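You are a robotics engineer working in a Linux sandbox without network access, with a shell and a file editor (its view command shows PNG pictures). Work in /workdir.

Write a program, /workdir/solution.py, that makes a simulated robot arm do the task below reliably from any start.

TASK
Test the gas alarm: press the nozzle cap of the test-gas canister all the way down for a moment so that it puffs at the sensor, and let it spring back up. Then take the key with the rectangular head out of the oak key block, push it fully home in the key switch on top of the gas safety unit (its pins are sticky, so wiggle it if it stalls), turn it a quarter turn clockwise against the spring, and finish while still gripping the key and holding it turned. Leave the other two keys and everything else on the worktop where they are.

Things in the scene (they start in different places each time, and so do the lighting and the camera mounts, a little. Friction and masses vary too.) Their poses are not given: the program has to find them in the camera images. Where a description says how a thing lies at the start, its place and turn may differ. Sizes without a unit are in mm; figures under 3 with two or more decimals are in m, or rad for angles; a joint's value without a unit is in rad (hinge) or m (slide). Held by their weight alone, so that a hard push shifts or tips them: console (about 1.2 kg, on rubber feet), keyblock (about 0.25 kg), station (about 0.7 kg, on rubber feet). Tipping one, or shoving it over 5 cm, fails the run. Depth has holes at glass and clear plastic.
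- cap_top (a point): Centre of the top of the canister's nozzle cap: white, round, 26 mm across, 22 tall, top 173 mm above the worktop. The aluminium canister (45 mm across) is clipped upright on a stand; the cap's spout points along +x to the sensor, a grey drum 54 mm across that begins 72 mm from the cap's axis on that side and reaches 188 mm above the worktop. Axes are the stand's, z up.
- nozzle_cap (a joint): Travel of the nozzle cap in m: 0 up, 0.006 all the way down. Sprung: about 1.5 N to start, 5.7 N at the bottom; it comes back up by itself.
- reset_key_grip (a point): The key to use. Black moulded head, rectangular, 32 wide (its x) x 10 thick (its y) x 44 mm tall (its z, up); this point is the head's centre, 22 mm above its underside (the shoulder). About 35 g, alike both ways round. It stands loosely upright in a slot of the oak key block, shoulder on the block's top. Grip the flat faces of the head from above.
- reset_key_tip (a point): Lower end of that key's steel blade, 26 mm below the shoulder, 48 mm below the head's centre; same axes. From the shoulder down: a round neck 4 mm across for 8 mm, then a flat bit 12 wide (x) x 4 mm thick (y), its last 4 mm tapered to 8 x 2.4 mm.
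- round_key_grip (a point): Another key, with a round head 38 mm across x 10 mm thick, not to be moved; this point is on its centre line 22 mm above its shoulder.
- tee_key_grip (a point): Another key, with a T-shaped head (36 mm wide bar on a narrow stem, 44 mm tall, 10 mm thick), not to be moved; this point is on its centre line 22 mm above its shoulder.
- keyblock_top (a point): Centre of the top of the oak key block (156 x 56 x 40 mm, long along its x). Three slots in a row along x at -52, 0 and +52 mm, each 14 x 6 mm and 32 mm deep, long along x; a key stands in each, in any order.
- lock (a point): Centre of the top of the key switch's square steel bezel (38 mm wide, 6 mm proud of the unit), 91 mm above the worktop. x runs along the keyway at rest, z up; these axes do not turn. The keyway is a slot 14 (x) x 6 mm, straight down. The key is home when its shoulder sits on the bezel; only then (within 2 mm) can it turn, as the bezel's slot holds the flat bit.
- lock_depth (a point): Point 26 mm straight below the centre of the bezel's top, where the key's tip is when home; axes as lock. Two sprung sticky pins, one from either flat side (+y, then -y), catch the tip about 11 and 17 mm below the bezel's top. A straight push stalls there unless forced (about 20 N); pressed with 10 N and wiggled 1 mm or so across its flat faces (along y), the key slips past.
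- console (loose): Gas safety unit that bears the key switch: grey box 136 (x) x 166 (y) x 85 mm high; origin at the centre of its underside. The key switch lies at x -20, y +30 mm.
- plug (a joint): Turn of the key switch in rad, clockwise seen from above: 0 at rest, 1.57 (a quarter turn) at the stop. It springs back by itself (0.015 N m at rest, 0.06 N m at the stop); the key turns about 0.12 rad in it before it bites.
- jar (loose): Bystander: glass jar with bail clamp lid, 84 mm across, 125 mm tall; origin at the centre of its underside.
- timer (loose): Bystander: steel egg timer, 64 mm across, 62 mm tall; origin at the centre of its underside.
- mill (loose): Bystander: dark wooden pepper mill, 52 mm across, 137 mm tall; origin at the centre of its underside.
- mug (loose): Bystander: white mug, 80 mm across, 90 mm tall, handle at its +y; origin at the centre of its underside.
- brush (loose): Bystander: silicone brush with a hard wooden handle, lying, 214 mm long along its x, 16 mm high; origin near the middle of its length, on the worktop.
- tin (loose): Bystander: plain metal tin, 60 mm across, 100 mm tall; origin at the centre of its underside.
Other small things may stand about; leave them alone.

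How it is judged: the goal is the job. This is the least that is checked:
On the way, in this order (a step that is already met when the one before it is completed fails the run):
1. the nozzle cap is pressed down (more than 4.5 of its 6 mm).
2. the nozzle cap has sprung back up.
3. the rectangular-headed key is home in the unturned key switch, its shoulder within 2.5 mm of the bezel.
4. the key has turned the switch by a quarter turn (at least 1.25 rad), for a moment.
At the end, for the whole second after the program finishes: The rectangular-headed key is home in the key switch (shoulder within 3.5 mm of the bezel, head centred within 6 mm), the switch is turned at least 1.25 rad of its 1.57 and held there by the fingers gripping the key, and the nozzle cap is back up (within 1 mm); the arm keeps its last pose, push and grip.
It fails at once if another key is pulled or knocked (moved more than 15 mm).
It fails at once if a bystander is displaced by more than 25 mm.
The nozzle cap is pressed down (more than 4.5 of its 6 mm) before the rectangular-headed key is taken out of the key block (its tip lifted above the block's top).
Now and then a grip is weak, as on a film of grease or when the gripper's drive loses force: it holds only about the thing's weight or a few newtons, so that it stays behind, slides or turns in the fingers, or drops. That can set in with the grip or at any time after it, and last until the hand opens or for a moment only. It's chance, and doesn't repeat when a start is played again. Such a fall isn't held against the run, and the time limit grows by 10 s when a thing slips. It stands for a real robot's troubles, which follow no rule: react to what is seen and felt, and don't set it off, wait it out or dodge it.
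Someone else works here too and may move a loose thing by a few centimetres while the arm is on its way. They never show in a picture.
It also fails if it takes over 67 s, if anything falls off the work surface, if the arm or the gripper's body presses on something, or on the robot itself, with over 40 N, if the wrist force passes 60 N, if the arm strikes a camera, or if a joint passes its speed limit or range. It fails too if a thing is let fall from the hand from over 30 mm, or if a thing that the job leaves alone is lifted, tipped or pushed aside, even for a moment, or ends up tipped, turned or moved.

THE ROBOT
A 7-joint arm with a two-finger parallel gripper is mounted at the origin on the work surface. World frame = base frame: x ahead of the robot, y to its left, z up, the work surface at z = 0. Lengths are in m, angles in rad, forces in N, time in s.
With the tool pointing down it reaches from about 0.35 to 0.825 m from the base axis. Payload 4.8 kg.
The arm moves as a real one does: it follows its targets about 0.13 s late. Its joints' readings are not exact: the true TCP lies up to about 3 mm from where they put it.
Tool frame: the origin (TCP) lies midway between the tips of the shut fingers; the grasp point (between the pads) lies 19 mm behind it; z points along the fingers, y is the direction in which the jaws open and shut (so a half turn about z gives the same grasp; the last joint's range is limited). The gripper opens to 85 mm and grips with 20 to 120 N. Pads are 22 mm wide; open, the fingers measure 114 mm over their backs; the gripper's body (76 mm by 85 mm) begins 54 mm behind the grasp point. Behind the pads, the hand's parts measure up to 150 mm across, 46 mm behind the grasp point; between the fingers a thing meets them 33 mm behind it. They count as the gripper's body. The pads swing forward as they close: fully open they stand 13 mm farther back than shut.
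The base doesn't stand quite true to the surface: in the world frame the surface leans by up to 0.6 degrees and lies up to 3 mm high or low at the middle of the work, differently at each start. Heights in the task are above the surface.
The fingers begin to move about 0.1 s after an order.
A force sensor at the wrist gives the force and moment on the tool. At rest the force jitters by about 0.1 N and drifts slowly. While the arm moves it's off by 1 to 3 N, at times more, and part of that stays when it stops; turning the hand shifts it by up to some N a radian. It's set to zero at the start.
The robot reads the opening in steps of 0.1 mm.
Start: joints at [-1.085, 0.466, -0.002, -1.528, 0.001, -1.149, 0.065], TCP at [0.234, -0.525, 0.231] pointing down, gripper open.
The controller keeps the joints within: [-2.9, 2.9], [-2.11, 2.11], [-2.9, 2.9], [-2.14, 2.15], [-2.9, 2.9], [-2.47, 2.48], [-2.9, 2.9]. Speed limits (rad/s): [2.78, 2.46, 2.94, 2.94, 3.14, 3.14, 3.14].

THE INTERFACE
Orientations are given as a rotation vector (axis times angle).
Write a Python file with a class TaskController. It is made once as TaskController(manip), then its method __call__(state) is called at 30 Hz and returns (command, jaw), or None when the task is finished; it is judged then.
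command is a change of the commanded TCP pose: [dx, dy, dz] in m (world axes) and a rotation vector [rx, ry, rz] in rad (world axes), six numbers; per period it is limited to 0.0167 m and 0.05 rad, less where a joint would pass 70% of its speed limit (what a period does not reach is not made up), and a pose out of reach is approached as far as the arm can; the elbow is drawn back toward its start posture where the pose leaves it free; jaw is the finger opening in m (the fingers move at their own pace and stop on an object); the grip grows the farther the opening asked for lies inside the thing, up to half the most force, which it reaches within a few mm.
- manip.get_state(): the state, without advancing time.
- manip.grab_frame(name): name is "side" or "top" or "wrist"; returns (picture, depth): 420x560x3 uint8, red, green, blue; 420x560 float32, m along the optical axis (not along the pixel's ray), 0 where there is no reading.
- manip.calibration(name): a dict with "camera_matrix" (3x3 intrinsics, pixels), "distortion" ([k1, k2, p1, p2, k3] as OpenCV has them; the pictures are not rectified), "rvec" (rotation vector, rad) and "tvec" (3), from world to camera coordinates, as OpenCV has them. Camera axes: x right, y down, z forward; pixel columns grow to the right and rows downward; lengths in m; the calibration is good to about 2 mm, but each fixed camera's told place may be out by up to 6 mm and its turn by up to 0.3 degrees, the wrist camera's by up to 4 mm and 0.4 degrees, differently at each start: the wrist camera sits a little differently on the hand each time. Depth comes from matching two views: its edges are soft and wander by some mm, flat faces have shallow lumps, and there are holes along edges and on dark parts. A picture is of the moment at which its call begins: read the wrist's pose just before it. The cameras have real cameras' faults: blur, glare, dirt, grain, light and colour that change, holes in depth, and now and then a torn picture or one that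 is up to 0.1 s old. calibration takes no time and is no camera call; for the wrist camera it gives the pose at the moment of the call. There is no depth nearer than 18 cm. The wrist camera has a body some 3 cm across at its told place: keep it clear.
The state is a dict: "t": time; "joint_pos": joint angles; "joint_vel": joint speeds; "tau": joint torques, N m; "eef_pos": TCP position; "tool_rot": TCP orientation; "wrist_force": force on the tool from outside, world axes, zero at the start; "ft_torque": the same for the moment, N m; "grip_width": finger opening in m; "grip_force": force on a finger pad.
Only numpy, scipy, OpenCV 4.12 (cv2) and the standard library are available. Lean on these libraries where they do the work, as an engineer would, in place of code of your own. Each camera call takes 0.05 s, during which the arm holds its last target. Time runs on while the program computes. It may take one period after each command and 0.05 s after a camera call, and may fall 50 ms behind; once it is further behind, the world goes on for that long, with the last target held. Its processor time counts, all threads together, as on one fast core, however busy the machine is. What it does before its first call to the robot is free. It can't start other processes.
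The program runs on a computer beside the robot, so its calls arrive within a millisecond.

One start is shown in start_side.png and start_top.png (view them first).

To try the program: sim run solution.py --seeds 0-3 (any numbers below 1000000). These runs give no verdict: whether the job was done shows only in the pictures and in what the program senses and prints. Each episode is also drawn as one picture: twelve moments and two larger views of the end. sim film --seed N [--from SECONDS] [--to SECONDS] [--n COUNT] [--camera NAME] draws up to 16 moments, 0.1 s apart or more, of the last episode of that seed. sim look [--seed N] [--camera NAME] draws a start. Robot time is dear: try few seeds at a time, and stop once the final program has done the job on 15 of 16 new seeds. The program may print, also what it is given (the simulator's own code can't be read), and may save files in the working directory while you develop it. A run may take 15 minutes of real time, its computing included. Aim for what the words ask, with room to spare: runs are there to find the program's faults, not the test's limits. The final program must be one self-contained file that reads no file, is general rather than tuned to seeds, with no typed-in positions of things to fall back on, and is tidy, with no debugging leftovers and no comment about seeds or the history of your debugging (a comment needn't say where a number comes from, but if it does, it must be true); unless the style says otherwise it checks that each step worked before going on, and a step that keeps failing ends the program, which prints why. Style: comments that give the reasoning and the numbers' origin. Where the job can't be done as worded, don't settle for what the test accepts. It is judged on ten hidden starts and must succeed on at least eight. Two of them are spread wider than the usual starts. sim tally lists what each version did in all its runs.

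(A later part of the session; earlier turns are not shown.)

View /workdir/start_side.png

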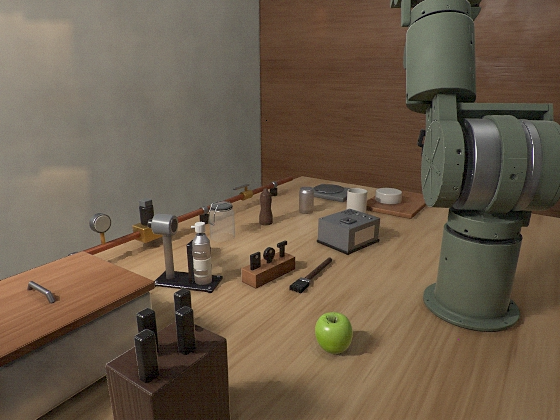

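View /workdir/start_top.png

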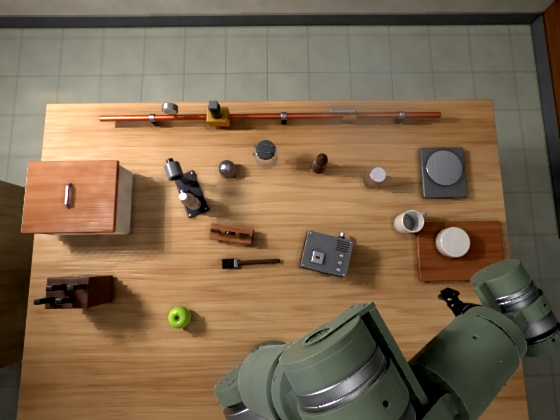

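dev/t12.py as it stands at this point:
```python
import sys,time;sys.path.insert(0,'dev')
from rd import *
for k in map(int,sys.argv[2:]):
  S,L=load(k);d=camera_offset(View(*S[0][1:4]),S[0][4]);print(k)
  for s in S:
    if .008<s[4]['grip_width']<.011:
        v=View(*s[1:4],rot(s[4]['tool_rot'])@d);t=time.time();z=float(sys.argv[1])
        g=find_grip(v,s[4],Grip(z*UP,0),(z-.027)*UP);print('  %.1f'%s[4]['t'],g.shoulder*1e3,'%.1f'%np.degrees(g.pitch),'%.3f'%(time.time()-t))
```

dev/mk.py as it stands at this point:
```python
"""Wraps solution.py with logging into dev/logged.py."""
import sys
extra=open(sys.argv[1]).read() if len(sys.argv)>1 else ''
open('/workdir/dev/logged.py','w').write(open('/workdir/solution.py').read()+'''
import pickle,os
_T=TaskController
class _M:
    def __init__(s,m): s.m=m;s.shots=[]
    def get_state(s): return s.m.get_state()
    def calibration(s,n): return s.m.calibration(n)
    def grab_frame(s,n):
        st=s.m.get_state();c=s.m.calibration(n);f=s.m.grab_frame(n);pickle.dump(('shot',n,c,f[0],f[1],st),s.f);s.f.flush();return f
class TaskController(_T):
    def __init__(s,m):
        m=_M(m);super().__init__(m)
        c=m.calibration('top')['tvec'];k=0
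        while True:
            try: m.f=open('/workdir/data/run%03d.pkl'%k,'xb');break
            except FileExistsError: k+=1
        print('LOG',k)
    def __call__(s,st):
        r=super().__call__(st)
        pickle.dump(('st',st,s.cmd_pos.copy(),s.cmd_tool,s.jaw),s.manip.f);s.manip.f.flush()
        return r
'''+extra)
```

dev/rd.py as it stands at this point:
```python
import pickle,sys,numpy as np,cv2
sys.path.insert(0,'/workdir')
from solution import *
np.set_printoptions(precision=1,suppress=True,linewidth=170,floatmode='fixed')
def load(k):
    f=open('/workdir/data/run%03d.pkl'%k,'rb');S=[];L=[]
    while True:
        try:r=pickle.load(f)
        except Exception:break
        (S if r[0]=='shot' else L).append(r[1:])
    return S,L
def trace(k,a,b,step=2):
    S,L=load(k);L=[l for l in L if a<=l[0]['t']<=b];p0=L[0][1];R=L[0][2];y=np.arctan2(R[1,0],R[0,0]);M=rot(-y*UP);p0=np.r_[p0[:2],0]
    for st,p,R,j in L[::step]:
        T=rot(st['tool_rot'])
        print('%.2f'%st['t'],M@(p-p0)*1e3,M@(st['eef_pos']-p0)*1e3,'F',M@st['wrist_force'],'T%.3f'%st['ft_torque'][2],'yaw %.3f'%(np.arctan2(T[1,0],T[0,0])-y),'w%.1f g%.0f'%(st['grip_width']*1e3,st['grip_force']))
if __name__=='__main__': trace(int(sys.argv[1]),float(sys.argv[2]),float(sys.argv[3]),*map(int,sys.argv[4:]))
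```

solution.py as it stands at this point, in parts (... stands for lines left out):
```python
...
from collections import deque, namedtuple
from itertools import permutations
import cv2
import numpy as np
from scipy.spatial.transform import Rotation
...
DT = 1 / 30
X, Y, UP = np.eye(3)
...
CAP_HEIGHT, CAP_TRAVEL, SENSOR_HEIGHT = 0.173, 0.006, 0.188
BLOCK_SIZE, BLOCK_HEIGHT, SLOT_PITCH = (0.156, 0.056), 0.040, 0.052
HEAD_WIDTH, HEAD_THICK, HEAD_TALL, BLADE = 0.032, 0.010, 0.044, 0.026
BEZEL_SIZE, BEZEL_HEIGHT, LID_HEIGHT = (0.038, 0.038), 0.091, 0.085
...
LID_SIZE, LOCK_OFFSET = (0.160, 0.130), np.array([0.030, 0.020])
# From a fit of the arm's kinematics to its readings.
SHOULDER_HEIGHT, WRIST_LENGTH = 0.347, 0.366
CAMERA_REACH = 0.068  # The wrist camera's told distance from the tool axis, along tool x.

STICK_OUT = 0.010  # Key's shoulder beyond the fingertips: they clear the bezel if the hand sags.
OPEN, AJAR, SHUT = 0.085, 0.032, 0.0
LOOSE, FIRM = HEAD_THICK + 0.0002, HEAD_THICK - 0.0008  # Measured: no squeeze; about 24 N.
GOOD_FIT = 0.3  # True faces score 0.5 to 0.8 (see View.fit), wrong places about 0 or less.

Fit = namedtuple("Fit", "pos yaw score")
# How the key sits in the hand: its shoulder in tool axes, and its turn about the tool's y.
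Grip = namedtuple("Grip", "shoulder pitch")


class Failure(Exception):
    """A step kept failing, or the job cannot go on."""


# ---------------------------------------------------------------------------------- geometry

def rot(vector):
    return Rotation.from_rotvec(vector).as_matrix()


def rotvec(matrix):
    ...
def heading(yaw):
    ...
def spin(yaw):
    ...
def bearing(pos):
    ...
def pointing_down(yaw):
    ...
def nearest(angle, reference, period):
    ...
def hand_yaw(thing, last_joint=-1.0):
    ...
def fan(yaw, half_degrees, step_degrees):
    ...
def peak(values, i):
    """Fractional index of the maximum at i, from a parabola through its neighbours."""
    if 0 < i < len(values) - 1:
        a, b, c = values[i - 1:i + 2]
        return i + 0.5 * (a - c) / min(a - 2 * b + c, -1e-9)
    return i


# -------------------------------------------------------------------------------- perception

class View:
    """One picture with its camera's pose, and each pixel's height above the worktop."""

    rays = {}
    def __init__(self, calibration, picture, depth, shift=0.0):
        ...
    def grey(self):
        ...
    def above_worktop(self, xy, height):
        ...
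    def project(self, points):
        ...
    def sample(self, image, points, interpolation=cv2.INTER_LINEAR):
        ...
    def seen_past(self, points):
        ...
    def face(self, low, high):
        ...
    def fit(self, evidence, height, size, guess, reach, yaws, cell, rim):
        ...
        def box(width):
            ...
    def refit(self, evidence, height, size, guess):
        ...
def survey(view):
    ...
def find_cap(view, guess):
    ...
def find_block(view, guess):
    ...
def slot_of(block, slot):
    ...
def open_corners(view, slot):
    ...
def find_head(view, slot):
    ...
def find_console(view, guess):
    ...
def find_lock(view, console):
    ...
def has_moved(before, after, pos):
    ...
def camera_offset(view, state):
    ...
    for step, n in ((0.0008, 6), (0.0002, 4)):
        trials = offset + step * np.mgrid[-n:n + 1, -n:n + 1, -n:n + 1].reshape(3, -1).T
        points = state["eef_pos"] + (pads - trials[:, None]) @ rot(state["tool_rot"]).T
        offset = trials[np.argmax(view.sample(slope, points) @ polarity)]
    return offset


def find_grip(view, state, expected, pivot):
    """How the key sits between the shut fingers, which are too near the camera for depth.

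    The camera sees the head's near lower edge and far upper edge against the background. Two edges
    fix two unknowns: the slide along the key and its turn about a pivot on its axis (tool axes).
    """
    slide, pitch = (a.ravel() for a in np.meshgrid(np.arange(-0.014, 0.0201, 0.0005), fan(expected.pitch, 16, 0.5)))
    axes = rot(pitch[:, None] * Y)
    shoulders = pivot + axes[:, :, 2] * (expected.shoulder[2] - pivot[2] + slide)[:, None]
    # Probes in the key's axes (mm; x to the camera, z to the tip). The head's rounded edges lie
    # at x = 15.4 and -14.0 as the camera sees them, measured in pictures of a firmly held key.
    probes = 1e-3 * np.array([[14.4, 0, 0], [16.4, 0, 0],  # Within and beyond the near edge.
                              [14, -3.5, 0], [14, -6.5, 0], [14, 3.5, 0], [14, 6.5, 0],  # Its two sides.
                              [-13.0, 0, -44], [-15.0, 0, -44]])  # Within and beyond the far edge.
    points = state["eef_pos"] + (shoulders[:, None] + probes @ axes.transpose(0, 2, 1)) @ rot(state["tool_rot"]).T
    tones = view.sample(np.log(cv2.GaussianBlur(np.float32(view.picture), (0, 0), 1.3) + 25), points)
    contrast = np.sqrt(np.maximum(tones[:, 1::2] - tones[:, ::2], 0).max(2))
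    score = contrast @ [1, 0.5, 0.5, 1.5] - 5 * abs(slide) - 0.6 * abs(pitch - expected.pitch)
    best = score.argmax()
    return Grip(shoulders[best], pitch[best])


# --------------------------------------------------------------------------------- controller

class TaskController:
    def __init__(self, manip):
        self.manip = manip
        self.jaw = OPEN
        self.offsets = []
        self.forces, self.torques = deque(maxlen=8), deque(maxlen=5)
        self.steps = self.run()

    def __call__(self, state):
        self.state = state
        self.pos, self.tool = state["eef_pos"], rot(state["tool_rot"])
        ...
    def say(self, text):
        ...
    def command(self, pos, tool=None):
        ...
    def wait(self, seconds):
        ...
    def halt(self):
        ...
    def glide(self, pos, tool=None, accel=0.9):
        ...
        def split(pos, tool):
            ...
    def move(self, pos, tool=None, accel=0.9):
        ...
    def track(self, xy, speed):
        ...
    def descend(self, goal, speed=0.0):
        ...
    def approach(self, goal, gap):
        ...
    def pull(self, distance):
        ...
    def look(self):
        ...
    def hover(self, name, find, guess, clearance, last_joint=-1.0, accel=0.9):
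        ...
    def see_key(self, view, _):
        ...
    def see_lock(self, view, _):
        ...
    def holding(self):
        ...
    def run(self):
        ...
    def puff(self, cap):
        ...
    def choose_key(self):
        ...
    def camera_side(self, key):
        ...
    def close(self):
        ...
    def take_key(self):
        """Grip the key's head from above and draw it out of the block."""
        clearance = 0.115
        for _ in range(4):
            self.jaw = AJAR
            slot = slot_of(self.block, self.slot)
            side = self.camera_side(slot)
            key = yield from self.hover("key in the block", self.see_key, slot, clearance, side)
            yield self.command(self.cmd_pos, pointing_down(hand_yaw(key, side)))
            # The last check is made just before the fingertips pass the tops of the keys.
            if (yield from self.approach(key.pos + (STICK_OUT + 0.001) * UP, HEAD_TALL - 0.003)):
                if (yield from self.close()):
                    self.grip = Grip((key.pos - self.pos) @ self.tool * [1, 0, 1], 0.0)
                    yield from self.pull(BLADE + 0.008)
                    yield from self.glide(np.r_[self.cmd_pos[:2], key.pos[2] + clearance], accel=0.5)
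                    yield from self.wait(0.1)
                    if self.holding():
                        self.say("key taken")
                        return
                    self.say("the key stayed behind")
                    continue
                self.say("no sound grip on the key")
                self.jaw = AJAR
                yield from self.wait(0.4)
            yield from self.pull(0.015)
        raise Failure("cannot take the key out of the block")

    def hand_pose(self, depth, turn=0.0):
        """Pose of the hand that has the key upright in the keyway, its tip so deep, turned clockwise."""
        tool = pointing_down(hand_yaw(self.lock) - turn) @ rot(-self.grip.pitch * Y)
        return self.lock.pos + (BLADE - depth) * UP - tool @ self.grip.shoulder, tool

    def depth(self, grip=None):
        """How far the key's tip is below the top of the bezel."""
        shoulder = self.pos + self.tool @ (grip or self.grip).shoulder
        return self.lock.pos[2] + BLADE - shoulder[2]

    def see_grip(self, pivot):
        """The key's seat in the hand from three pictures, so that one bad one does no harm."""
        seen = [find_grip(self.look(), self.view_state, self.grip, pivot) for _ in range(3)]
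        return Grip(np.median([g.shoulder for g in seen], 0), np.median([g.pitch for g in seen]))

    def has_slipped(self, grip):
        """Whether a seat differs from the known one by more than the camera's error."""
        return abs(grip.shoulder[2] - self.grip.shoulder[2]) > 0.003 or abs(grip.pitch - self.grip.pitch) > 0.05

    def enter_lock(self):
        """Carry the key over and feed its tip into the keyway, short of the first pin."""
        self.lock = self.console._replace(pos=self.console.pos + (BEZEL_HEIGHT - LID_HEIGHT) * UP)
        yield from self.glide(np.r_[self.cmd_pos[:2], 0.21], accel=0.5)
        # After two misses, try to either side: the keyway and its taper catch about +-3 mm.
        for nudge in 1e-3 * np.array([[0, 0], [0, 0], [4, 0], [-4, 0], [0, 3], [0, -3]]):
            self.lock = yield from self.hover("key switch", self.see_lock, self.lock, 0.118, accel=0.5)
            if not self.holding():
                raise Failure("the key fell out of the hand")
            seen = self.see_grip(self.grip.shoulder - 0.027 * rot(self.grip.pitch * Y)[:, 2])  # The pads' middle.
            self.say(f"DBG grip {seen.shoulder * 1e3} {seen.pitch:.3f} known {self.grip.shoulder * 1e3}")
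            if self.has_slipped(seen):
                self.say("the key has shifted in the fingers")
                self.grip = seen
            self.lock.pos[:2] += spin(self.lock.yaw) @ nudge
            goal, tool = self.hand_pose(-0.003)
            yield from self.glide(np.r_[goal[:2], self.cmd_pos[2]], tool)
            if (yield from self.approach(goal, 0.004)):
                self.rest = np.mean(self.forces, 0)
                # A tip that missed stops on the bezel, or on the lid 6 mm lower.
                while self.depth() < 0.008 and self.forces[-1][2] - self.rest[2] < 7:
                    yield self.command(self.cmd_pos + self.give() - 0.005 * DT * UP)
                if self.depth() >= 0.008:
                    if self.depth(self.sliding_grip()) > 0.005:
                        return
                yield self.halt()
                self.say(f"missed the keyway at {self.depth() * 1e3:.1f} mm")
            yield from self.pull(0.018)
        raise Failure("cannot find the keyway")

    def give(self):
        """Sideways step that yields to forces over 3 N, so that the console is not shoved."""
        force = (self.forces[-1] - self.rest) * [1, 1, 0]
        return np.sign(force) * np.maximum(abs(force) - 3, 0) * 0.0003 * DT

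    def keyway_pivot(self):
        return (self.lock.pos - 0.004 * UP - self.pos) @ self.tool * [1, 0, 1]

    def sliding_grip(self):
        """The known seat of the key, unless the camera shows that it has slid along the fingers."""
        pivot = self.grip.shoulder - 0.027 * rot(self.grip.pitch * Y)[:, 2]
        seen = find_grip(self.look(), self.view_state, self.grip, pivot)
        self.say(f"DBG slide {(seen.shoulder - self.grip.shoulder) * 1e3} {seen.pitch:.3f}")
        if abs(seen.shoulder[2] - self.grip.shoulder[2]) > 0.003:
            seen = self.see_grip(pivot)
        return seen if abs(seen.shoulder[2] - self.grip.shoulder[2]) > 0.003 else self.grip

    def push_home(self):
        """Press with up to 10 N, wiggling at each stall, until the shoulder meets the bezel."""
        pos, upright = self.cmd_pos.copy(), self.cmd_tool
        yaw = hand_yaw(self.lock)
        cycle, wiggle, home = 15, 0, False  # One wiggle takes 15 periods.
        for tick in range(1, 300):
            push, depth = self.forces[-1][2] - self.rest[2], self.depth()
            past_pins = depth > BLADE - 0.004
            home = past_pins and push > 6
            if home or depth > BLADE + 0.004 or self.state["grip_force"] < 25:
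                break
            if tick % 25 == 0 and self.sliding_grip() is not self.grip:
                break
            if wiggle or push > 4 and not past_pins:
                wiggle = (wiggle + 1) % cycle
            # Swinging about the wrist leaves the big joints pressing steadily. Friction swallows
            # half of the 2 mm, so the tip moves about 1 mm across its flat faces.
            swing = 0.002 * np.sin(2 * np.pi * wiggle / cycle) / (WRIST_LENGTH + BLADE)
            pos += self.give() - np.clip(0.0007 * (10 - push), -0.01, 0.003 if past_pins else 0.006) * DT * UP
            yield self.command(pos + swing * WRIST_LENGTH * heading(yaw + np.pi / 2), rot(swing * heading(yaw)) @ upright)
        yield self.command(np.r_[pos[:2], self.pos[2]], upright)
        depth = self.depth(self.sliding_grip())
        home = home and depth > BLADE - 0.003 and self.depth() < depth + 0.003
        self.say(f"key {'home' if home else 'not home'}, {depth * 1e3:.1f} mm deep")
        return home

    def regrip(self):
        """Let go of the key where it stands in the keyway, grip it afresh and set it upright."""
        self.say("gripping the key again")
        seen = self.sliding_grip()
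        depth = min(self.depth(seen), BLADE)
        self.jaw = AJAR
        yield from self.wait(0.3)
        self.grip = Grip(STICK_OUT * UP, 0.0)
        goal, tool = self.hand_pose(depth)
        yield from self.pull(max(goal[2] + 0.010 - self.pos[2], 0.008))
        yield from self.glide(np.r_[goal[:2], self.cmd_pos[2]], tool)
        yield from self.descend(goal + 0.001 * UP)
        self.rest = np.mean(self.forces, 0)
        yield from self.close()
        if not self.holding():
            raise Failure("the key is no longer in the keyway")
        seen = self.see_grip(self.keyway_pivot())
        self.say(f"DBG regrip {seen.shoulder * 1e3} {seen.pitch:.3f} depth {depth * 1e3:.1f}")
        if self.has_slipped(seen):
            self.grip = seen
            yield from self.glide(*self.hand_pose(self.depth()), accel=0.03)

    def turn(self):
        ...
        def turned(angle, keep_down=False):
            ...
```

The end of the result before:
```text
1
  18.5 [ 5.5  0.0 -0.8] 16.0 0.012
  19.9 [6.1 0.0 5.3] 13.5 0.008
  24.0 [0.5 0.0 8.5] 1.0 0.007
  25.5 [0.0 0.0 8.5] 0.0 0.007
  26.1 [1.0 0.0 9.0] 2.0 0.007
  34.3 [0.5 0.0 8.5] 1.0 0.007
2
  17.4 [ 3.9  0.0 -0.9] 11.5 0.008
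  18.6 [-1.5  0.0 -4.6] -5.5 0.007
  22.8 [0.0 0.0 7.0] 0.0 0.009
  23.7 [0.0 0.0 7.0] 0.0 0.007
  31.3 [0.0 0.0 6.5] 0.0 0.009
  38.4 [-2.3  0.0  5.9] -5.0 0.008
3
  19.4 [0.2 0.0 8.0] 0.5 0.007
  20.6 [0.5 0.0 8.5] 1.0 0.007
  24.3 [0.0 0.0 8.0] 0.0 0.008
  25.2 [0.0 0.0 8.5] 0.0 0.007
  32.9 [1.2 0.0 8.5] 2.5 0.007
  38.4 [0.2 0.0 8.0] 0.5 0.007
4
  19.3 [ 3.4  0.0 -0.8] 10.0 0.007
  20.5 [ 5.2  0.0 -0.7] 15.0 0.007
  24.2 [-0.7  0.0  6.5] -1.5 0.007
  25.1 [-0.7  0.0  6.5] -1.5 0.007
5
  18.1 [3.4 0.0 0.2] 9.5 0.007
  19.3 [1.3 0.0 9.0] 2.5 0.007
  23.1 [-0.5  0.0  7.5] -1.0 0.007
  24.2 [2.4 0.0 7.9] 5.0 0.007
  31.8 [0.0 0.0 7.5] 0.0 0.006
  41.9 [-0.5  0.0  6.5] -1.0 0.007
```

```bash
cd /workdir; python3 - <<'E'
s=open('solution.py').read()
s=s.replace("""                              [-13.0, 0, -44], [-15.0, 0, -44]])  # Within and beyond the far edge.
""","""                              [-13.0, 0, -44], [-15.0, 0, -44],  # Within and beyond the far edge.
                              [14.4, 0, 0], [12, 0, 0]])  # Both on the head: a step here means a false edge.
""")
s=s.replace("""    score = contrast @ [1, 0.5, 0.5, 1.5] -""","""    contrast[:, -1] = abs(tones[:, -1] - tones[:, -2]).max(1)
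    score = contrast @ [1, 0.5, 0.5, 1.5, -1.5] -""")
open('solution.py','w').write(s)
E
python3 dev/t12.py .007 1 2 3 4 5;python3 dev/mk.py; sim run dev/logged.py --seeds 2-5
```

```text
1
  18.5 [ 5.5  0.0 -0.8] 16.0 0.009
  19.9 [-0.1  0.0 -3.5] -0.5 0.008
  24.0 [0.5 0.0 8.5] 1.0 0.009
  25.5 [0.0 0.0 8.5] 0.0 0.009
  26.1 [0.0 0.0 8.5] 0.0 0.008
  34.3 [0.5 0.0 8.5] 1.0 0.009
2
  17.4 [ 3.7  0.0 -0.9] 11.0 0.012
  18.6 [-1.5  0.0 -4.6] -5.5 0.010
  22.8 [-0.5  0.0  6.5] -1.0 0.013
  23.7 [-0.5  0.0  6.5] -1.0 0.012
  31.3 [0.2 0.0 6.5] 0.5 0.013
  38.4 [-2.3  0.0  5.9] -5.0 0.012
3
  19.4 [0.5 0.0 8.5] 1.0 0.013
  20.6 [0.0 0.0 8.5] 0.0 0.011
  24.3 [0.0 0.0 8.0] 0.0 0.010
  25.2 [-0.5  0.0  8.0] -1.0 0.010
  32.9 [1.2 0.0 8.5] 2.5 0.012
  38.4 [0.5 0.0 8.0] 1.0 0.011
4
  19.3 [ 3.4  0.0 -0.8] 10.0 0.011
  20.5 [ 4.6  0.0 -1.0] 13.5 0.011
  24.2 [-0.7  0.0  6.5] -1.5 0.011
  25.1 [-0.9  0.0  6.5] -2.0 0.010
5
  18.1 [3.7 0.0 0.2] 10.5 0.009
  19.3 [-0.2  0.0 -1.5] -0.5 0.009
  23.1 [-0.5  0.0  7.5] -1.0 0.009
  24.2 [-2.3  0.0  6.4] -5.0 0.007
  31.8 [0.0 0.0 7.5] 0.0 0.009
  41.9 [-0.5  0.0  6.5] -1.0 0.007
seed 2: ran (50.31 s, 0.12 s of it while the program computed)
  peaks (forces smoothed over 0.04 s; joint_speed as a share of its limit): {'wrist_N': 17.37, 'joint_speed': 0.24}; upsets: ['console was moved 19 mm at 28.8 s']
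  printed:
    LOG 8
     13.0 s  cap pressed 6.2 mm and back up
     14.7 s  open corners [0.61 0.   0.16]: the key is in slot 0
     23.4 s  key taken
     27.6 s  DBG grip [1.94854017 0.         2.90188029] 0.096 known [ 0.03162512 -0.          9.99395632]
     27.6 s  the key has shifted in the fingers
     33.3 s  DBG grip [-0.92618609  0.          8.90062848] -0.009 known [1.94854017 0.         2.90188029]
     33.3 s  the key has shifted in the fingers
     38.9 s  DBG slide [-0.01308083  0.          1.49891485] -0.009
     39.7 s  DBG slide [-0.01308083  0.          1.49891485] -0.009
     40.6 s  DBG slide [-0.01308083  0.          1.49891485] -0.009
     41.5 s  DBG slide [-0.01308083  0.          1.49891485] -0.009
     42.4 s  DBG slide [-0.01308083  0.          1.49891485] -0.009
     42.4 s  key home, 24.4 mm deep
     49.0 s  hand turned 1.83 rad against 0.18 N m, grip 24 N
     49.0 s  holding the key home and turned
seed 3: ran (19.31 s, 0.14 s of it while the program computed)
  peaks (forces smoothed over 0.04 s; joint_speed as a share of its limit): {'wrist_N': 10.22, 'joint_speed': 0.2}; upsets: ['console was moved 25 mm at 1.8 s']
  printed:
    LOG 9
     11.0 s  cap pressed 6.3 mm and back up
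     12.6 s  open corners [0.48 0.67 0.01]: the key is in slot 1
     18.0 s  giving up: cannot get a steady sight of the key in the block
seed 4: ran (43.3 s, 0.1 s of it while the program computed)
  peaks (forces smoothed over 0.04 s; joint_speed as a share of its limit): {'wrist_N': 15.12, 'joint_speed': 0.22}
  printed:
    LOG 7
     10.8 s  cap pressed 6.3 mm and back up
     12.9 s  open corners [0.5  0.01 0.34]: the key is in slot 0
     21.9 s  key taken
     25.9 s  DBG grip [-1.45082562  0.          8.80971958] -0.035 known [-0.5434387   0.          9.82555807]
     31.4 s  DBG slide [ 0.   0.  -0.5] 0.000
     32.2 s  DBG slide [-0.46248877  0.         -0.50403608] -0.017
     33.1 s  DBG slide [ 0.   0.  -0.5] 0.000
     34.0 s  DBG slide [-0.46248877  0.         -0.50403608] -0.017
     34.9 s  DBG slide [ 0.23125319  0.         -0.50100904] 0.009
     35.4 s  DBG slide [ 0.23125319  0.         -0.50100904] 0.009
     35.4 s  key home, 25.4 mm deep
     42.0 s  hand turned 1.83 rad against 0.18 N m, grip 25 N
     42.0 s  holding the key home and turned
seed 5: ran (43.08 s, 0.07 s of it while the program computed)
  peaks (forces smoothed over 0.04 s; joint_speed as a share of its limit): {'wrist_N': 19.58, 'joint_speed': 0.21}
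  printed:
    LOG 6
     11.5 s  cap pressed 6.2 mm and back up
     13.2 s  open corners [0.   0.3  0.66]: the key is in slot -1
     21.9 s  key taken
     25.6 s  DBG grip [-0.70286513  0.          9.74932669] -0.026 known [3.91247575e-03 0.00000000e+00 9.75857892e+00]
     31.1 s  DBG slide [0.  0.  0.5] 0.000
     32.0 s  DBG slide [0.  0.  0.5] 0.000
     32.8 s  DBG slide [0.23997973 0.         0.49895288] 0.009
     33.7 s  DBG slide [0.  0.  0.5] 0.000
     34.6 s  DBG slide [0.23997973 0.         0.49895288] 0.009
     35.1 s  DBG slide [0.23997973 0.         0.49895288] 0.009
     35.1 s  key home, 25.6 mm deep
     41.8 s  hand turned 1.83 rad against 0.16 N m, grip 25 N
     41.8 s  holding the key home and turned
seed 2 drawn, picture: /workdir/pics/film_21_2.png
seed 3 drawn, picture: /workdir/pics/film_21_3.png
seed 4 drawn, picture: /workdir/pics/film_21_4.png
seed 5 drawn, picture: /workdir/pics/film_21_5.png
4 run
```

```bash
cd /workdir; cat > dev/t13.py <<'E'
import sys,time;sys.path.insert(0,'dev')
from rd import *
S,L=load(9);d=camera_offset(View(*S[0][1:4]),S[0][4]);cap,blk,con=survey(View(*S[1][1:4]))
out=[]
for i,s in enumerate(S):
    if s[4]['t']>12:
        v=View(*s[1:4],rot(s[4]['tool_rot'])@d);b=find_block(v,blk);h=find_head(v,slot_of(b,1));print(i,s[4]['t'],b,h)
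        out.append(np.hstack([s[2][...,::-1],cv2.applyColorMap(np.clip(np.nan_to_num(v.height+.02)/.12*255,0,255).astype(np.uint8),cv2.COLORMAP_TURBO)]))
im=out[1]
S,L=load(8);r=[cv2.resize(s[2][190:400,130:410,::-1],None,fx=2,fy=2,interpolation=cv2.INTER_CUBIC) for s in S if 27<s[4]['t']<28][-2:]
cv2.imwrite('pics/a.png',np.vstack([im,np.hstack(r)]))
E
python3 dev/t13.py; python3 dev/rd.py 7 35.3 42 5
```

View /workdir/pics/a.png

```text
5 12.5917 Fit(pos=array([0.5, 0.1, 0.0]), yaw=np.float64(1.4901817165512767), score=0.5617101192474365) Fit(pos=array([0.6, 0.2, 0.0]), yaw=np.float64(1.4901817165512767), score=0.7129207253456116)
6 14.9083 Fit(pos=array([0.5, 0.1, 0.0]), yaw=np.float64(1.4875899760320874), score=0.28876760601997375) Fit(pos=array([0.6, 0.2, 0.0]), yaw=np.float64(1.4875899760320874), score=0.7647013068199158)
7 15.4917 Fit(pos=array([0.5, 0.1, 0.0]), yaw=np.float64(1.495935317961203), score=0.2878451645374298) Fit(pos=array([0.6, 0.2, 0.0]), yaw=np.float64(1.495935317961203), score=0.80854731798172)
8 16.2083 Fit(pos=array([0.5, 0.1, 0.0]), yaw=np.float64(1.4884251371081523), score=0.2880094051361084) Fit(pos=array([0.6, 0.2, 0.0]), yaw=np.float64(1.4884251371081523), score=0.7791194319725037)
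9 16.7917 Fit(pos=array([0.5, 0.1, 0.0]), yaw=np.float64(1.485069683131518), score=0.2863538861274719) Fit(pos=array([0.6, 0.2, 0.0]), yaw=np.float64(1.485069683131518), score=0.7754371762275696)
10 17.375 Fit(pos=array([0.5, 0.1, 0.0]), yaw=np.float64(1.4964414850158863), score=0.2817884683609009) Fit(pos=array([0.6, 0.2, 0.0]), yaw=np.float64(1.4964414850158863), score=0.7987727522850037)
11 17.9583 Fit(pos=array([0.5, 0.1, 0.0]), yaw=np.float64(1.5014451985194954), score=0.28259846568107605) Fit(pos=array([0.6, 0.2, 0.0]), yaw=np.float64(1.5014451985194954), score=0.7785700559616089)
35.32 [  0.0   0.0 102.8] [  0.0   0.0 102.8] F [1.3 1.9 8.7] T0.011 yaw -0.000 w9.3 g60
35.53 [  0.0   0.0 102.8] [  0.0  -0.0 102.7] F [ 0.2 -1.2  1.0] T0.006 yaw -0.000 w10.1 g1
35.70 [  0.0   0.0 102.8] [  0.0  -0.0 102.7] F [ 0.2 -1.3 -0.0] T0.008 yaw -0.000 w10.2 g0
35.87 [  0.0  -0.0 102.8] [  0.0  -0.0 102.7] F [ 0.3 -1.2  0.0] T0.001 yaw -0.000 w10.2 g0
36.03 [  0.0  -0.0 102.8] [  0.0   0.0 102.7] F [ 0.7 -1.9 -0.1] T0.017 yaw -0.008 w10.2 g0
36.20 [  0.0  -0.1 102.8] [ -2.0   1.6 103.3] F [ 3.5 -5.1 -2.7] T0.023 yaw -0.036 w10.2 g4
36.37 [  0.0  -0.3 102.8] [ -1.0   2.8 102.9] F [ -1.6 -10.3   8.1] T0.036 yaw -0.087 w10.2 g8
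36.53 [  0.0  -0.5 102.8] [ -1.0   2.3 102.7] F [ 0.6 -4.0  5.0] T0.037 yaw -0.160 w10.2 g2
36.70 [  0.0  -0.5 102.8] [ -1.1   2.1 102.3] F [ 1.0 -2.2  3.3] T0.054 yaw -0.255 w10.2 g2
36.87 [ -0.0  -0.6 102.8] [ -1.1   2.3 102.3] F [ 0.7 -3.0  4.2] T0.051 yaw -0.367 w10.2 g2
37.03 [ -0.0  -0.6 102.8] [ -1.2   2.3 102.2] F [ 1.4 -3.0  4.8] T0.068 yaw -0.483 w10.2 g3
37.20 [ -0.1  -0.7 102.8] [ -1.1   2.4 102.2] F [ 1.4 -2.1  4.9] T0.085 yaw -0.600 w10.2 g3
37.37 [ -0.1  -0.7 102.8] [ -1.1   2.5 102.2] F [ 2.5 -1.2  7.1] T0.080 yaw -0.717 w10.2 g3
37.53 [ -0.2  -0.7 102.8] [ -1.1   2.6 102.2] F [ 2.6 -0.8  7.2] T0.089 yaw -0.834 w10.2 g4
37.70 [ -0.2  -0.8 102.8] [ -1.0   2.6 102.2] F [ 3.4 -0.6  7.3] T0.092 yaw -0.950 w10.2 g4
37.87 [ -0.3  -0.8 102.8] [ -1.0   2.7 102.2] F [3.5 1.3 8.7] T0.105 yaw -1.067 w10.2 g5
38.03 [ -0.3  -0.8 102.8] [ -0.9   2.8 102.1] F [5.1 1.3 8.5] T0.104 yaw -1.184 w10.2 g6
38.20 [ -0.3  -0.8 102.8] [ -0.8   2.8 102.1] F [5.3 1.5 9.5] T0.092 yaw -1.301 w10.2 g7
38.37 [ -0.2  -0.8 102.8] [ -0.7   2.9 102.1] F [5.5 1.2 9.6] T0.100 yaw -1.417 w10.2 g7
38.53 [ -0.1  -0.8 102.8] [ -0.5   2.8 102.0] F [ 7.2  2.6 12.4] T0.115 yaw -1.524 w10.2 g8
38.70 [  0.1  -0.8 102.8] [ -0.4   2.7 102.0] F [ 6.6  2.3 11.7] T0.113 yaw -1.599 w10.2 g7
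38.87 [  0.3  -0.8 102.8] [ -0.4   2.7 102.0] F [ 7.6  2.9 12.4] T0.103 yaw -1.651 w10.2 g8
39.03 [  0.3  -0.8 102.8] [  1.0   1.8 101.6] F [-4.7  3.9 10.4] T0.079 yaw -1.685 w10.2 g6
39.20 [  0.2  -0.7 102.8] [  0.9   1.2 100.8] F [-4.5  3.0 11.3] T0.096 yaw -1.709 w10.2 g6
39.37 [  0.1  -0.6 102.8] [  0.7   0.6 100.6] F [-2.7  6.7  5.8] T0.088 yaw -1.735 w10.2 g6
39.53 [  0.1  -0.5 102.3] [  1.2   0.1 100.7] F [-3.8 -0.7  0.1] T0.080 yaw -1.758 w10.2 g4
39.70 [  0.0  -0.5 101.8] [  1.2   0.0 101.4] F [-2.6  0.3 -4.2] T0.082 yaw -1.783 w10.2 g5
39.87 [ -0.0  -0.5 101.3] [  0.8  -0.2 102.3] F [ 1.4  1.3 -5.9] T0.126 yaw -1.808 w10.2 g5
40.03 [  0.0  -0.5 101.0] [  0.5  -0.5 102.0] F [4.4 2.5 5.4] T0.172 yaw -1.827 w10.2 g7
40.20 [  0.0  -0.5 101.0] [  0.4  -0.7 101.9] F [4.0 2.6 5.9] T0.168 yaw -1.830 w10.2 g7
40.37 [  0.1  -0.5 101.0] [  0.4  -0.7 101.9] F [4.2 1.8 4.1] T0.165 yaw -1.831 w10.2 g7
40.53 [  0.1  -0.5 101.0] [  0.3  -0.7 101.9] F [4.6 1.7 5.4] T0.172 yaw -1.830 w10.2 g7
40.70 [  0.2  -0.5 101.0] [  0.3  -0.7 101.9] F [4.4 1.7 5.3] T0.178 yaw -1.831 w10.2 g7
40.87 [  0.2  -0.5 101.0] [  0.4  -0.7 101.9] F [4.1 1.5 5.1] T0.175 yaw -1.831 w10.2 g7
41.03 [  0.2  -0.5 101.0] [  0.4  -0.7 101.9] F [4.1 1.6 5.0] T0.163 yaw -1.831 w10.2 g7
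41.20 [  0.3  -0.5 101.0] [  0.4  -0.7 101.9] F [4.2 1.4 5.2] T0.166 yaw -1.831 w10.2 g7
41.37 [  0.3  -0.5 101.0] [  0.4  -0.7 101.9] F [4.0 1.3 5.3] T0.154 yaw -1.831 w10.2 g7
41.53 [  0.3  -0.5 101.0] [  0.4  -0.7 101.9] F [3.9 1.2 5.3] T0.165 yaw -1.831 w10.2 g7
41.70 [  0.3  -0.5 101.0] [  0.5  -0.7 101.9] F [4.1 0.6 5.2] T0.186 yaw -1.830 w9.8 g25
41.87 [  0.3  -0.5 101.0] [  0.5  -0.7 101.9] F [4.8 1.2 7.1] T0.177 yaw -1.830 w9.8 g25
```

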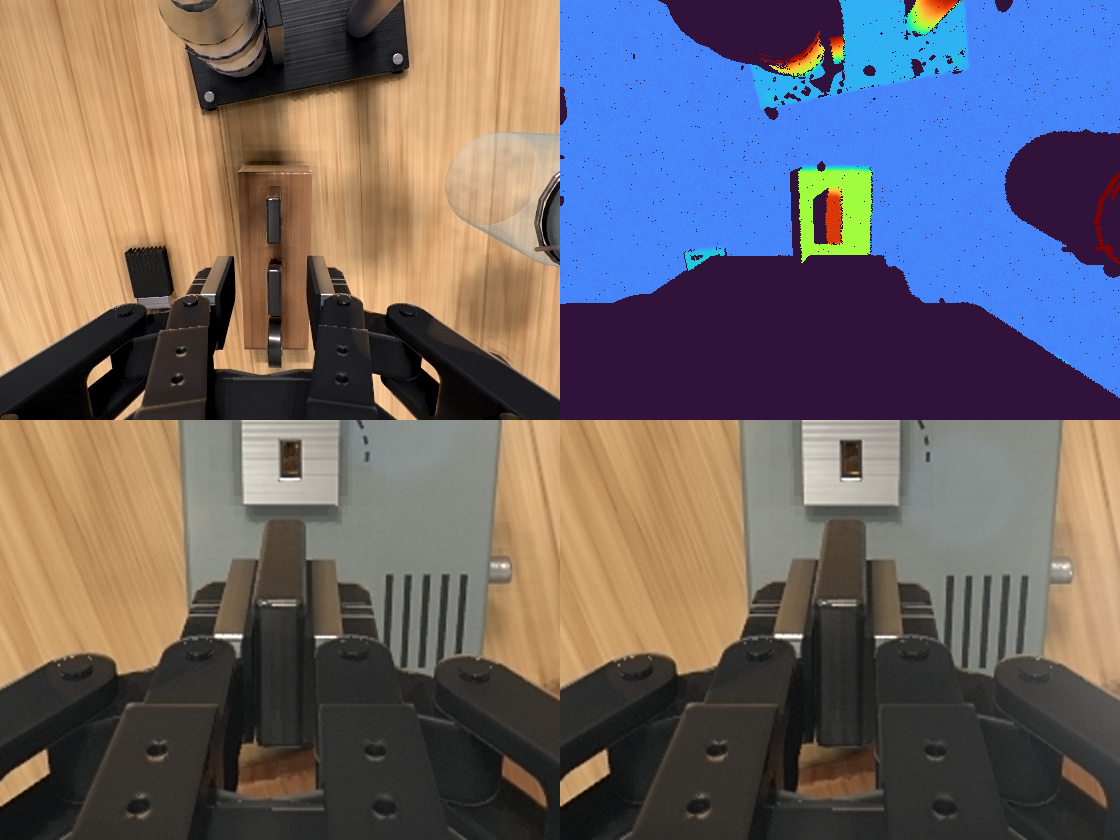

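```bash
cd /workdir; cat > dev/held.py <<'E'
import sys,time,pickle;sys.path.insert(0,'dev')
from rd import *
def held(runs):
  out=[]
  for k in runs:
    S,L=load(k);d=camera_offset(View(*S[0][1:4]),S[0][4]);last=-9
    for s in S:
        if .008<s[4]['grip_width']<.011 and s[4]['eef_pos'][1]<-.1 and s[4]['t']-last>.3:
            last=s[4]['t'];out.append((k,View(*s[1:4],rot(s[4]['tool_rot'])@d),s[4],.007 if k<6 else .010))
  return out
if __name__=='__main__':
  cols=[]
  for k,v,st,z in held(map(int,sys.argv[1:])):
    x,y=np.meshgrid(np.arange(36,-26,-.1),np.arange(-1.5,1.5,.1),indexing='ij')
    P=np.stack([x*1e-3,y*2e-3,0*x+z-.044],-1)
    cols.append((255*(v.sample(v.picture,st['eef_pos']+P@rot(st['tool_rot']).T)[...,::-1]/255.)**.6).astype(np.uint8))
  im=np.hstack(cols);im[[200,360,500],:10]=(0,0,255);cv2.imwrite('pics/a.png',im)
E
python3 dev/held.py 1 2 3 4 5 6 7 8
```

View /workdir/pics/a.png

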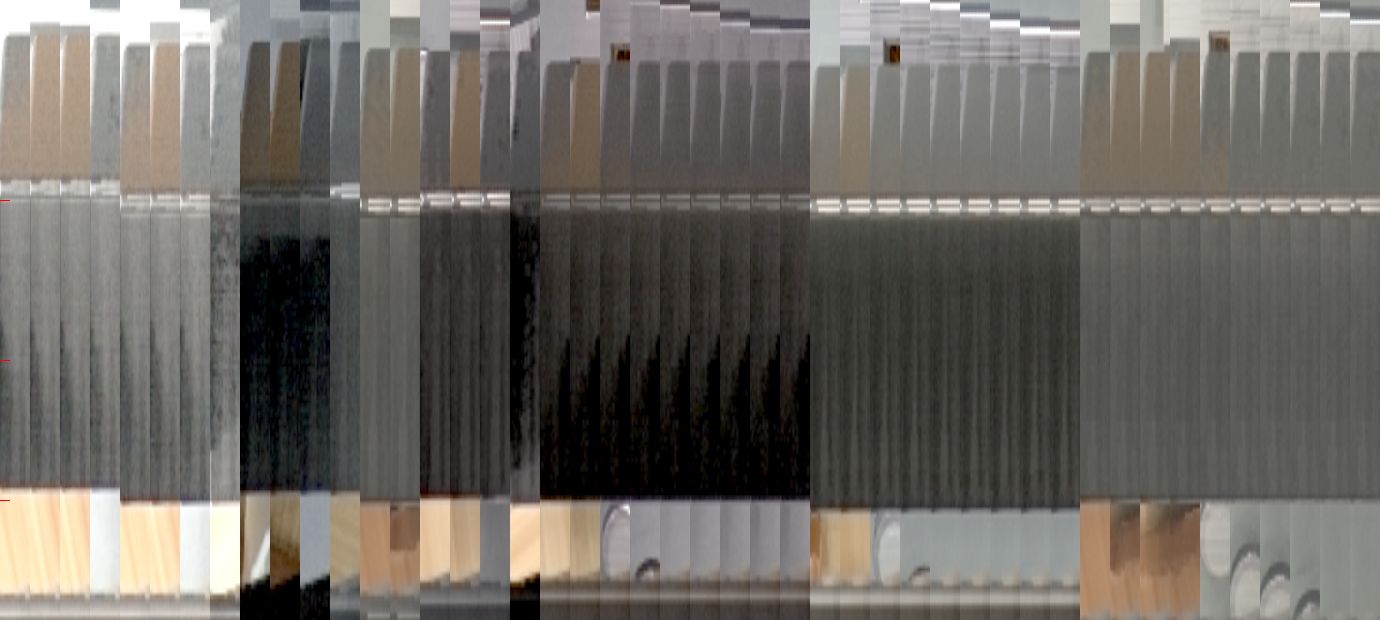

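```bash
cd /workdir; python3 - <<'E'
s=open('solution.py').read()
a=s.index("def find_grip");b=s.index("# -------------------------------------------------------------------------------",a)
s=s[:a]+'''def find_grip(view, state, expected, pivot):
    """How the key sits between the shut fingers, which are too near the camera for depth.

    The camera sees three edges of the head: the near lower and the far upper one against the
    background, and the near upper one as a highlight. They give the slide along the key and its
    turn about a pivot on its axis (tool axes). Small changes are preferred to large ones.
    """
    slide, pitch = (a.ravel() for a in np.meshgrid(np.arange(-0.014, 0.0201, 0.0005), fan(expected.pitch, 16, 0.5)))
    axes = rot(pitch[:, None] * Y)
    shoulders = pivot + axes[:, :, 2] * (expected.shoulder[2] - pivot[2] + slide)[:, None]
    # Pairs of probes in the key's axes (mm; x to the camera, z to the tip), darker one first. The
    # rounded edges show at x = 15.4, 15.7 and -14.1, measured in pictures of a firmly held key.
    steps = [(1.0, (14.7, 0, 0), (16.1, 0, 0)),
             (0.4, (14, -3.5, 0), (14, -6.5, 0)), (0.4, (14, 3.5, 0), (14, 6.5, 0)),
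             (0.7, (13.5, 0, -44), (15.7, 0, -44)), (0.7, (17.5, 0, -44), (15.7, 0, -44)),
             (1.2, (-13.4, 0, -44), (-14.8, 0, -44))]
    # Pairs that both lie on one face: a step between them means the edge belongs to the background.
    plains = [(1.0, (14.4, 0, 0), (12, 0, 0)), (1.0, (-13, 0, -44), (-9, 0, -44))]
    probes = 1e-3 * np.array([pair[1:] for pair in steps + plains]).reshape(-1, 3)
    points = state["eef_pos"] + (shoulders[:, None] + probes @ axes.transpose(0, 2, 1)) @ rot(state["tool_rot"]).T
    tones = view.sample(np.log(cv2.GaussianBlur(np.float32(view.picture), (0, 0), 1.0) + 25), points)
    rise = tones[:, 1::2] - tones[:, ::2]
    score = (np.sqrt(np.maximum(rise[:, :len(steps)], 0).max(2)) @ [pair[0] for pair in steps]
             - abs(rise[:, len(steps):]).max(2) @ [pair[0] for pair in plains]
             - 8 * abs(slide) - abs(pitch - expected.pitch))
    best = score.argmax()
    return Grip(shoulders[best], pitch[best])


'''+s[b:]
open('solution.py','w').write(s)
E
cat > dev/t12.py <<'E'
import sys;sys.path.insert(0,'dev')
from held import *
o={}
for k,v,st,z in held(map(int,sys.argv[1:])):
    g=find_grip(v,st,Grip(z*UP,0),(z-.027)*UP);h=find_grip(v,st,Grip((z+.008)*UP,.1),(z-.027)*UP)
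    o.setdefault(k,[]).append('%.1f/%.1f'%((g.shoulder[2]-z)*1e3,np.degrees(g.pitch))+('' if abs(h.shoulder[2]-g.shoulder[2])<.0015 and abs(h.pitch-g.pitch)<.03 else '(%.1f/%.1f)'%((h.shoulder[2]-z)*1e3,np.degrees(h.pitch))))
for k in o:print(k,*o[k])
E
python3 dev/t12.py 1 2 3 4 5 6 7 8
```

```text
1 2.0/0.0 1.5/-1.5 1.5/-1.5 2.0/0.0
2 -0.0/-0.5 -0.0/-0.5 0.0/0.0 -1.0/-3.5
3 1.0/0.5 1.0/0.0 1.5/1.0 1.5/0.0
4 -0.5/-1.0 -0.5/-1.0
5 0.5/-0.5 0.5/-0.5 1.0/0.0 -0.5/-1.0
6 0.5/0.0 0.0/0.0 -0.5/-2.0 0.5/0.0 0.5/0.0 0.0/0.0 0.5/0.0 0.5/0.5 0.5/0.5
7 -1.5/-1.0 -1.5/-1.0 -1.0/-0.5(2.9/4.7) -1.0/-0.5 -1.5/-1.0 -1.0/-0.5 -1.5/-1.0 -1.0/-0.5 -1.0/0.0
8 -0.5/-1.0 -2.0/-1.0 -0.5/-1.0 -1.5/-1.0 0.5/1.5 -0.5/-1.0 -0.5/-0.5 -0.5/-1.0 -0.5/-1.0 -0.5/-0.5
```

```bash
cd /workdir; python3 - <<'E'
s=open('solution.py').read()
s=s.replace("""            self.jaw = AJAR
            slot = slot_of""","""            self.jaw = OPEN  # Nearer together, the fingers hide the block from the depth camera.
            slot = slot_of""")
s=s.replace("""            yield self.command(self.cmd_pos, pointing_down(hand_yaw(key, side)))
""","""            self.jaw = AJAR
            yield self.command(self.cmd_pos, pointing_down(hand_yaw(key, side)))
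""")
s=s.replace("""            yield from self.pull(0.015)
        raise Failure("cannot take""","""            yield from self.pull(0.015)
            yield from self.glide(np.r_[self.cmd_pos[:2], key.pos[2] + clearance])
        raise Failure("cannot take""")
s=s.replace("GOOD_FIT = 0.3 ","GOOD_FIT = 0.25 ")
a=s.index("    def see_grip");b=s.index("    def enter_lock")
s=s[:a]+'''    def see_grip(self, pivot=None, pictures=3):
        """The key's seat in the hand: a median over pictures, so that one bad one does no harm.

        Unless something else holds it, a key turns about the middle of the pads.
        """
        if pivot is None:
            pivot = self.grip.shoulder - (STICK_OUT + 0.017) * rot(self.grip.pitch * Y)[:, 2]
        seen = [find_grip(self.look(), self.view_state, self.grip, pivot) for _ in range(pictures)]
        return Grip(np.median([g.shoulder for g in seen], 0), np.median([g.pitch for g in seen]))

    def learn_grip(self, pivot=None):
        """Take the camera's word for the seat if it differs by more than its error (2 mm, 2 degrees)."""
        seen = self.see_grip(pivot)
        self.say(f"DBG grip {seen.shoulder * 1e3} {seen.pitch:.3f} known {self.grip.shoulder * 1e3}")
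        self.seen_stick_out = seen.shoulder[2]
        shifted = abs(seen.shoulder[2] - self.grip.shoulder[2]) > 0.003 or abs(seen.pitch - self.grip.pitch) > 0.05
        if shifted:
            self.say(f"the key sticks out {seen.shoulder[2] * 1e3:.0f} mm and leans {np.degrees(seen.pitch):.0f} degrees")
            self.grip = seen
        return shifted

    def slide(self):
        """How far the key has been pushed back into the hand since learn_grip; 0 within the noise."""
        for pictures in (1, 3):
            slide = self.seen_stick_out - self.see_grip(pictures=pictures).shoulder[2]
            if slide < 0.0028:
                return 0.0
        self.say(f"the key has slid {slide * 1e3:.0f} mm in the fingers")
        return slide

'''+s[b:]
a=s.index("            seen = self.see_grip(self.grip.shoulder - 0.027");b=s.index("            self.lock.pos[:2] +=")
s=s[:a]+"            self.learn_grip()\n"+s[b:]
s=s.replace("""                if self.depth() >= 0.008:
                    if self.depth(self.sliding_grip()) > 0.005:
                        return
""","""                if self.depth() >= 0.008 and not self.slide():
                    return
""")
a=s.index("    def keyway_pivot");b=s.index("    def push_home")
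s=s[:a]+s[b:]
s=s.replace("""    def depth(self, grip=None):""","    def depth(self):").replace("(grip or self.grip).shoulder","self.grip.shoulder")
s=s.replace("past_pins = depth > BLADE - 0.004","past_pins = depth > 0.0215  # Midway between the second pin and home.")
s=s.replace("depth > BLADE + 0.004 or","depth > BLADE + 0.0045 or")
s=s.replace("self.sliding_grip() is not self.grip","self.slide()")
s=s.replace("""        depth = self.depth(self.sliding_grip())
        home = home and depth > BLADE - 0.003 and self.depth() < depth + 0.003
        self.say(f"key {'home' if home else 'not home'}, {depth * 1e3:.1f} mm deep")
        return home
""","""        if home and not self.slide():
            self.say(f"key home, {depth * 1e3:.1f} mm deep")
            return True
        return False
""")
s=s.replace("""        seen = self.sliding_grip()
        depth = min(self.depth(seen), BLADE)
""","""        depth = min(self.depth() - self.slide(), BLADE)
""")
a=s.index("        seen = self.see_grip(self.keyway_pivot())");b=s.index("            yield from self.glide(*self.hand_pose")
s=s[:a]+"""        if self.learn_grip((self.lock.pos - 0.004 * UP - self.pos) @ self.tool * [1, 0, 1]):  # It leans about the mouth.
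"""+s[b:]
open('solution.py','w').write(s)
E
python3 dev/mk.py; sim run dev/logged.py --seeds 6-13 | grep -v drawn
```

```text
seed 6: ran (50.03 s, 0.1 s of it while the program computed)
  peaks (forces smoothed over 0.04 s; joint_speed as a share of its limit): {'wrist_N': 16.4, 'joint_speed': 0.27}
  printed:
    LOG 13
     11.4 s  cap pressed 6.3 mm and back up
     13.1 s  open corners [0.59 0.   0.31]: the key is in slot 0
     19.6 s  no sound grip on the key
     28.9 s  key taken
     33.0 s  DBG grip [-0.59371578  0.         10.50592556] -0.017 known [-0.11377461  0.         10.01011394]
     42.8 s  key home, 25.7 mm deep
     48.7 s  hand turned 1.73 rad against 0.08 N m, grip 24 N
     48.7 s  holding the key home and turned
seed 7: ran (45.3 s, 0.1 s of it while the program computed)
  peaks (forces smoothed over 0.04 s; joint_speed as a share of its limit): {'wrist_N': 12.39, 'joint_speed': 0.23}
  printed:
    LOG 10
     11.8 s  cap pressed 6.3 mm and back up
     14.3 s  open corners [0.22 0.01 0.56]: the key is in slot 0
     23.7 s  key taken
     27.7 s  DBG grip [-1.08937919  0.          9.50195585] -0.035 known [-0.16454252 -0.         10.01809894]
     37.4 s  key home, 25.5 mm deep
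     44.0 s  hand turned 1.83 rad against 0.18 N m, grip 25 N
     44.0 s  holding the key home and turned
seed 8: ran (48.62 s, 0.12 s of it while the program computed)
  peaks (forces smoothed over 0.04 s; joint_speed as a share of its limit): {'wrist_N': 14.36, 'joint_speed': 0.36}; upsets: ['console was moved 16 mm at 18.0 s']
  printed:
    LOG 11
     11.6 s  cap pressed 6.3 mm and back up
     14.3 s  open corners [0.03 0.71 0.33]: the key is in slot -1
     18.7 s  it has been moved
     27.4 s  key taken
     31.1 s  DBG grip [-0.31217857  0.          9.44027402] -0.009 known [-0.08092538  0.          9.94128306]
     40.7 s  key home, 25.5 mm deep
     47.3 s  hand turned 1.83 rad against 0.18 N m, grip 25 N
     47.3 s  holding the key home and turned
seed 9: ran (57.59 s, 0.07 s of it while the program computed)
  peaks (forces smoothed over 0.04 s; joint_speed as a share of its limit): {'wrist_N': 19.38, 'joint_speed': 0.25}; upsets: ['console was moved 22 mm at 36.2 s']
  printed:
    LOG 12
     12.8 s  cap pressed 6.2 mm and back up
     14.5 s  open corners [0.   0.21 0.6 ]: the key is in slot -1
     21.1 s  no sound grip on the key
     30.3 s  key taken
     35.1 s  DBG grip [-0.34568579  0.          8.4490556 ] -0.009 known [-0.12315914  0.          9.95002656]
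     37.9 s  it has been moved
     40.6 s  DBG grip [-0.34568579  0.          8.4490556 ] -0.009 known [-0.12315914  0.          9.95002656]
     50.4 s  key home, 25.4 mm deep
     56.3 s  hand turned 1.72 rad against 0.08 N m, grip 25 N
     56.3 s  holding the key home and turned
seed 10: ran (57.63 s, 0.1 s of it while the program computed)
  peaks (forces smoothed over 0.04 s; joint_speed as a share of its limit): {'wrist_N': 17.19, 'joint_speed': 0.27}
  printed:
    LOG 14
     11.6 s  cap pressed 6.2 mm and back up
     13.3 s  open corners [0.26 0.69 0.  ]: the key is in slot 1
     22.1 s  key taken
     26.5 s  DBG grip [-0.41980129  0.          8.47477643] -0.017 known [0.02523508 0.         9.97866021]
     36.6 s  key home, 25.6 mm deep
     43.2 s  hand turned 1.83 rad against 0.10 N m, grip 1 N
     43.2 s  the turn did not hold
     46.5 s  gripping the key again
     49.2 s  DBG grip [0.13879857 0.         9.50017365] -0.009 known [ 0.  0. 10.]
     49.7 s  key home, 26.0 mm deep
     56.3 s  hand turned 1.83 rad against 0.17 N m, grip 25 N
     56.3 s  holding the key home and turned
seed 11: ran (45.5 s, 0.08 s of it while the program computed)
  peaks (forces smoothed over 0.04 s; joint_speed as a share of its limit): {'wrist_N': 15.18, 'joint_speed': 0.32}
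  printed:
    LOG 15
     12.8 s  cap pressed 6.2 mm and back up
     15.4 s  open corners [0.36 0.   0.72]: the key is in slot 0
     24.4 s  key taken
     27.8 s  DBG grip [-1.59651739  0.         10.3869561 ] -0.017 known [-1.11657622  0.          9.89114448]
     37.5 s  key home, 25.7 mm deep
     44.2 s  hand turned 1.83 rad against 0.19 N m, grip 25 N
     44.2 s  holding the key home and turned
seed 12: ran (43.38 s, 0.14 s of it while the program computed)
  peaks (forces smoothed over 0.04 s; joint_speed as a share of its limit): {'wrist_N': 15.39, 'joint_speed': 0.27}
  printed:
    LOG 16
     11.5 s  cap pressed 6.3 mm and back up
     13.0 s  open corners [0.   0.24 0.64]: the key is in slot -1
     21.8 s  key taken
     25.7 s  DBG grip [ 0.6969832   0.         10.33055059] 0.009 known [ 0.45700347 -0.          9.83159771]
     35.5 s  key home, 25.4 mm deep
     42.1 s  hand turned 1.82 rad against 0.19 N m, grip 25 N
     42.1 s  holding the key home and turned
seed 13: ran (44.82 s, 0.12 s of it while the program computed)
  peaks (forces smoothed over 0.04 s; joint_speed as a share of its limit): {'wrist_N': 17.07, 'joint_speed': 0.22}; upsets: ['console was moved 32 mm at 2.4 s']
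  printed:
    LOG 17
     11.2 s  cap pressed 6.1 mm and back up
     14.4 s  open corners [0.62 0.   0.37]: the key is in slot 0
     23.4 s  key taken
     27.1 s  DBG grip [-1.68253948  0.          8.85543315] -0.017 known [-1.22877692  0.          9.85939307]
     36.9 s  key home, 25.5 mm deep
     43.5 s  hand turned 1.83 rad against 0.14 N m, grip 25 N
     43.5 s  holding the key home and turned
8 run
```

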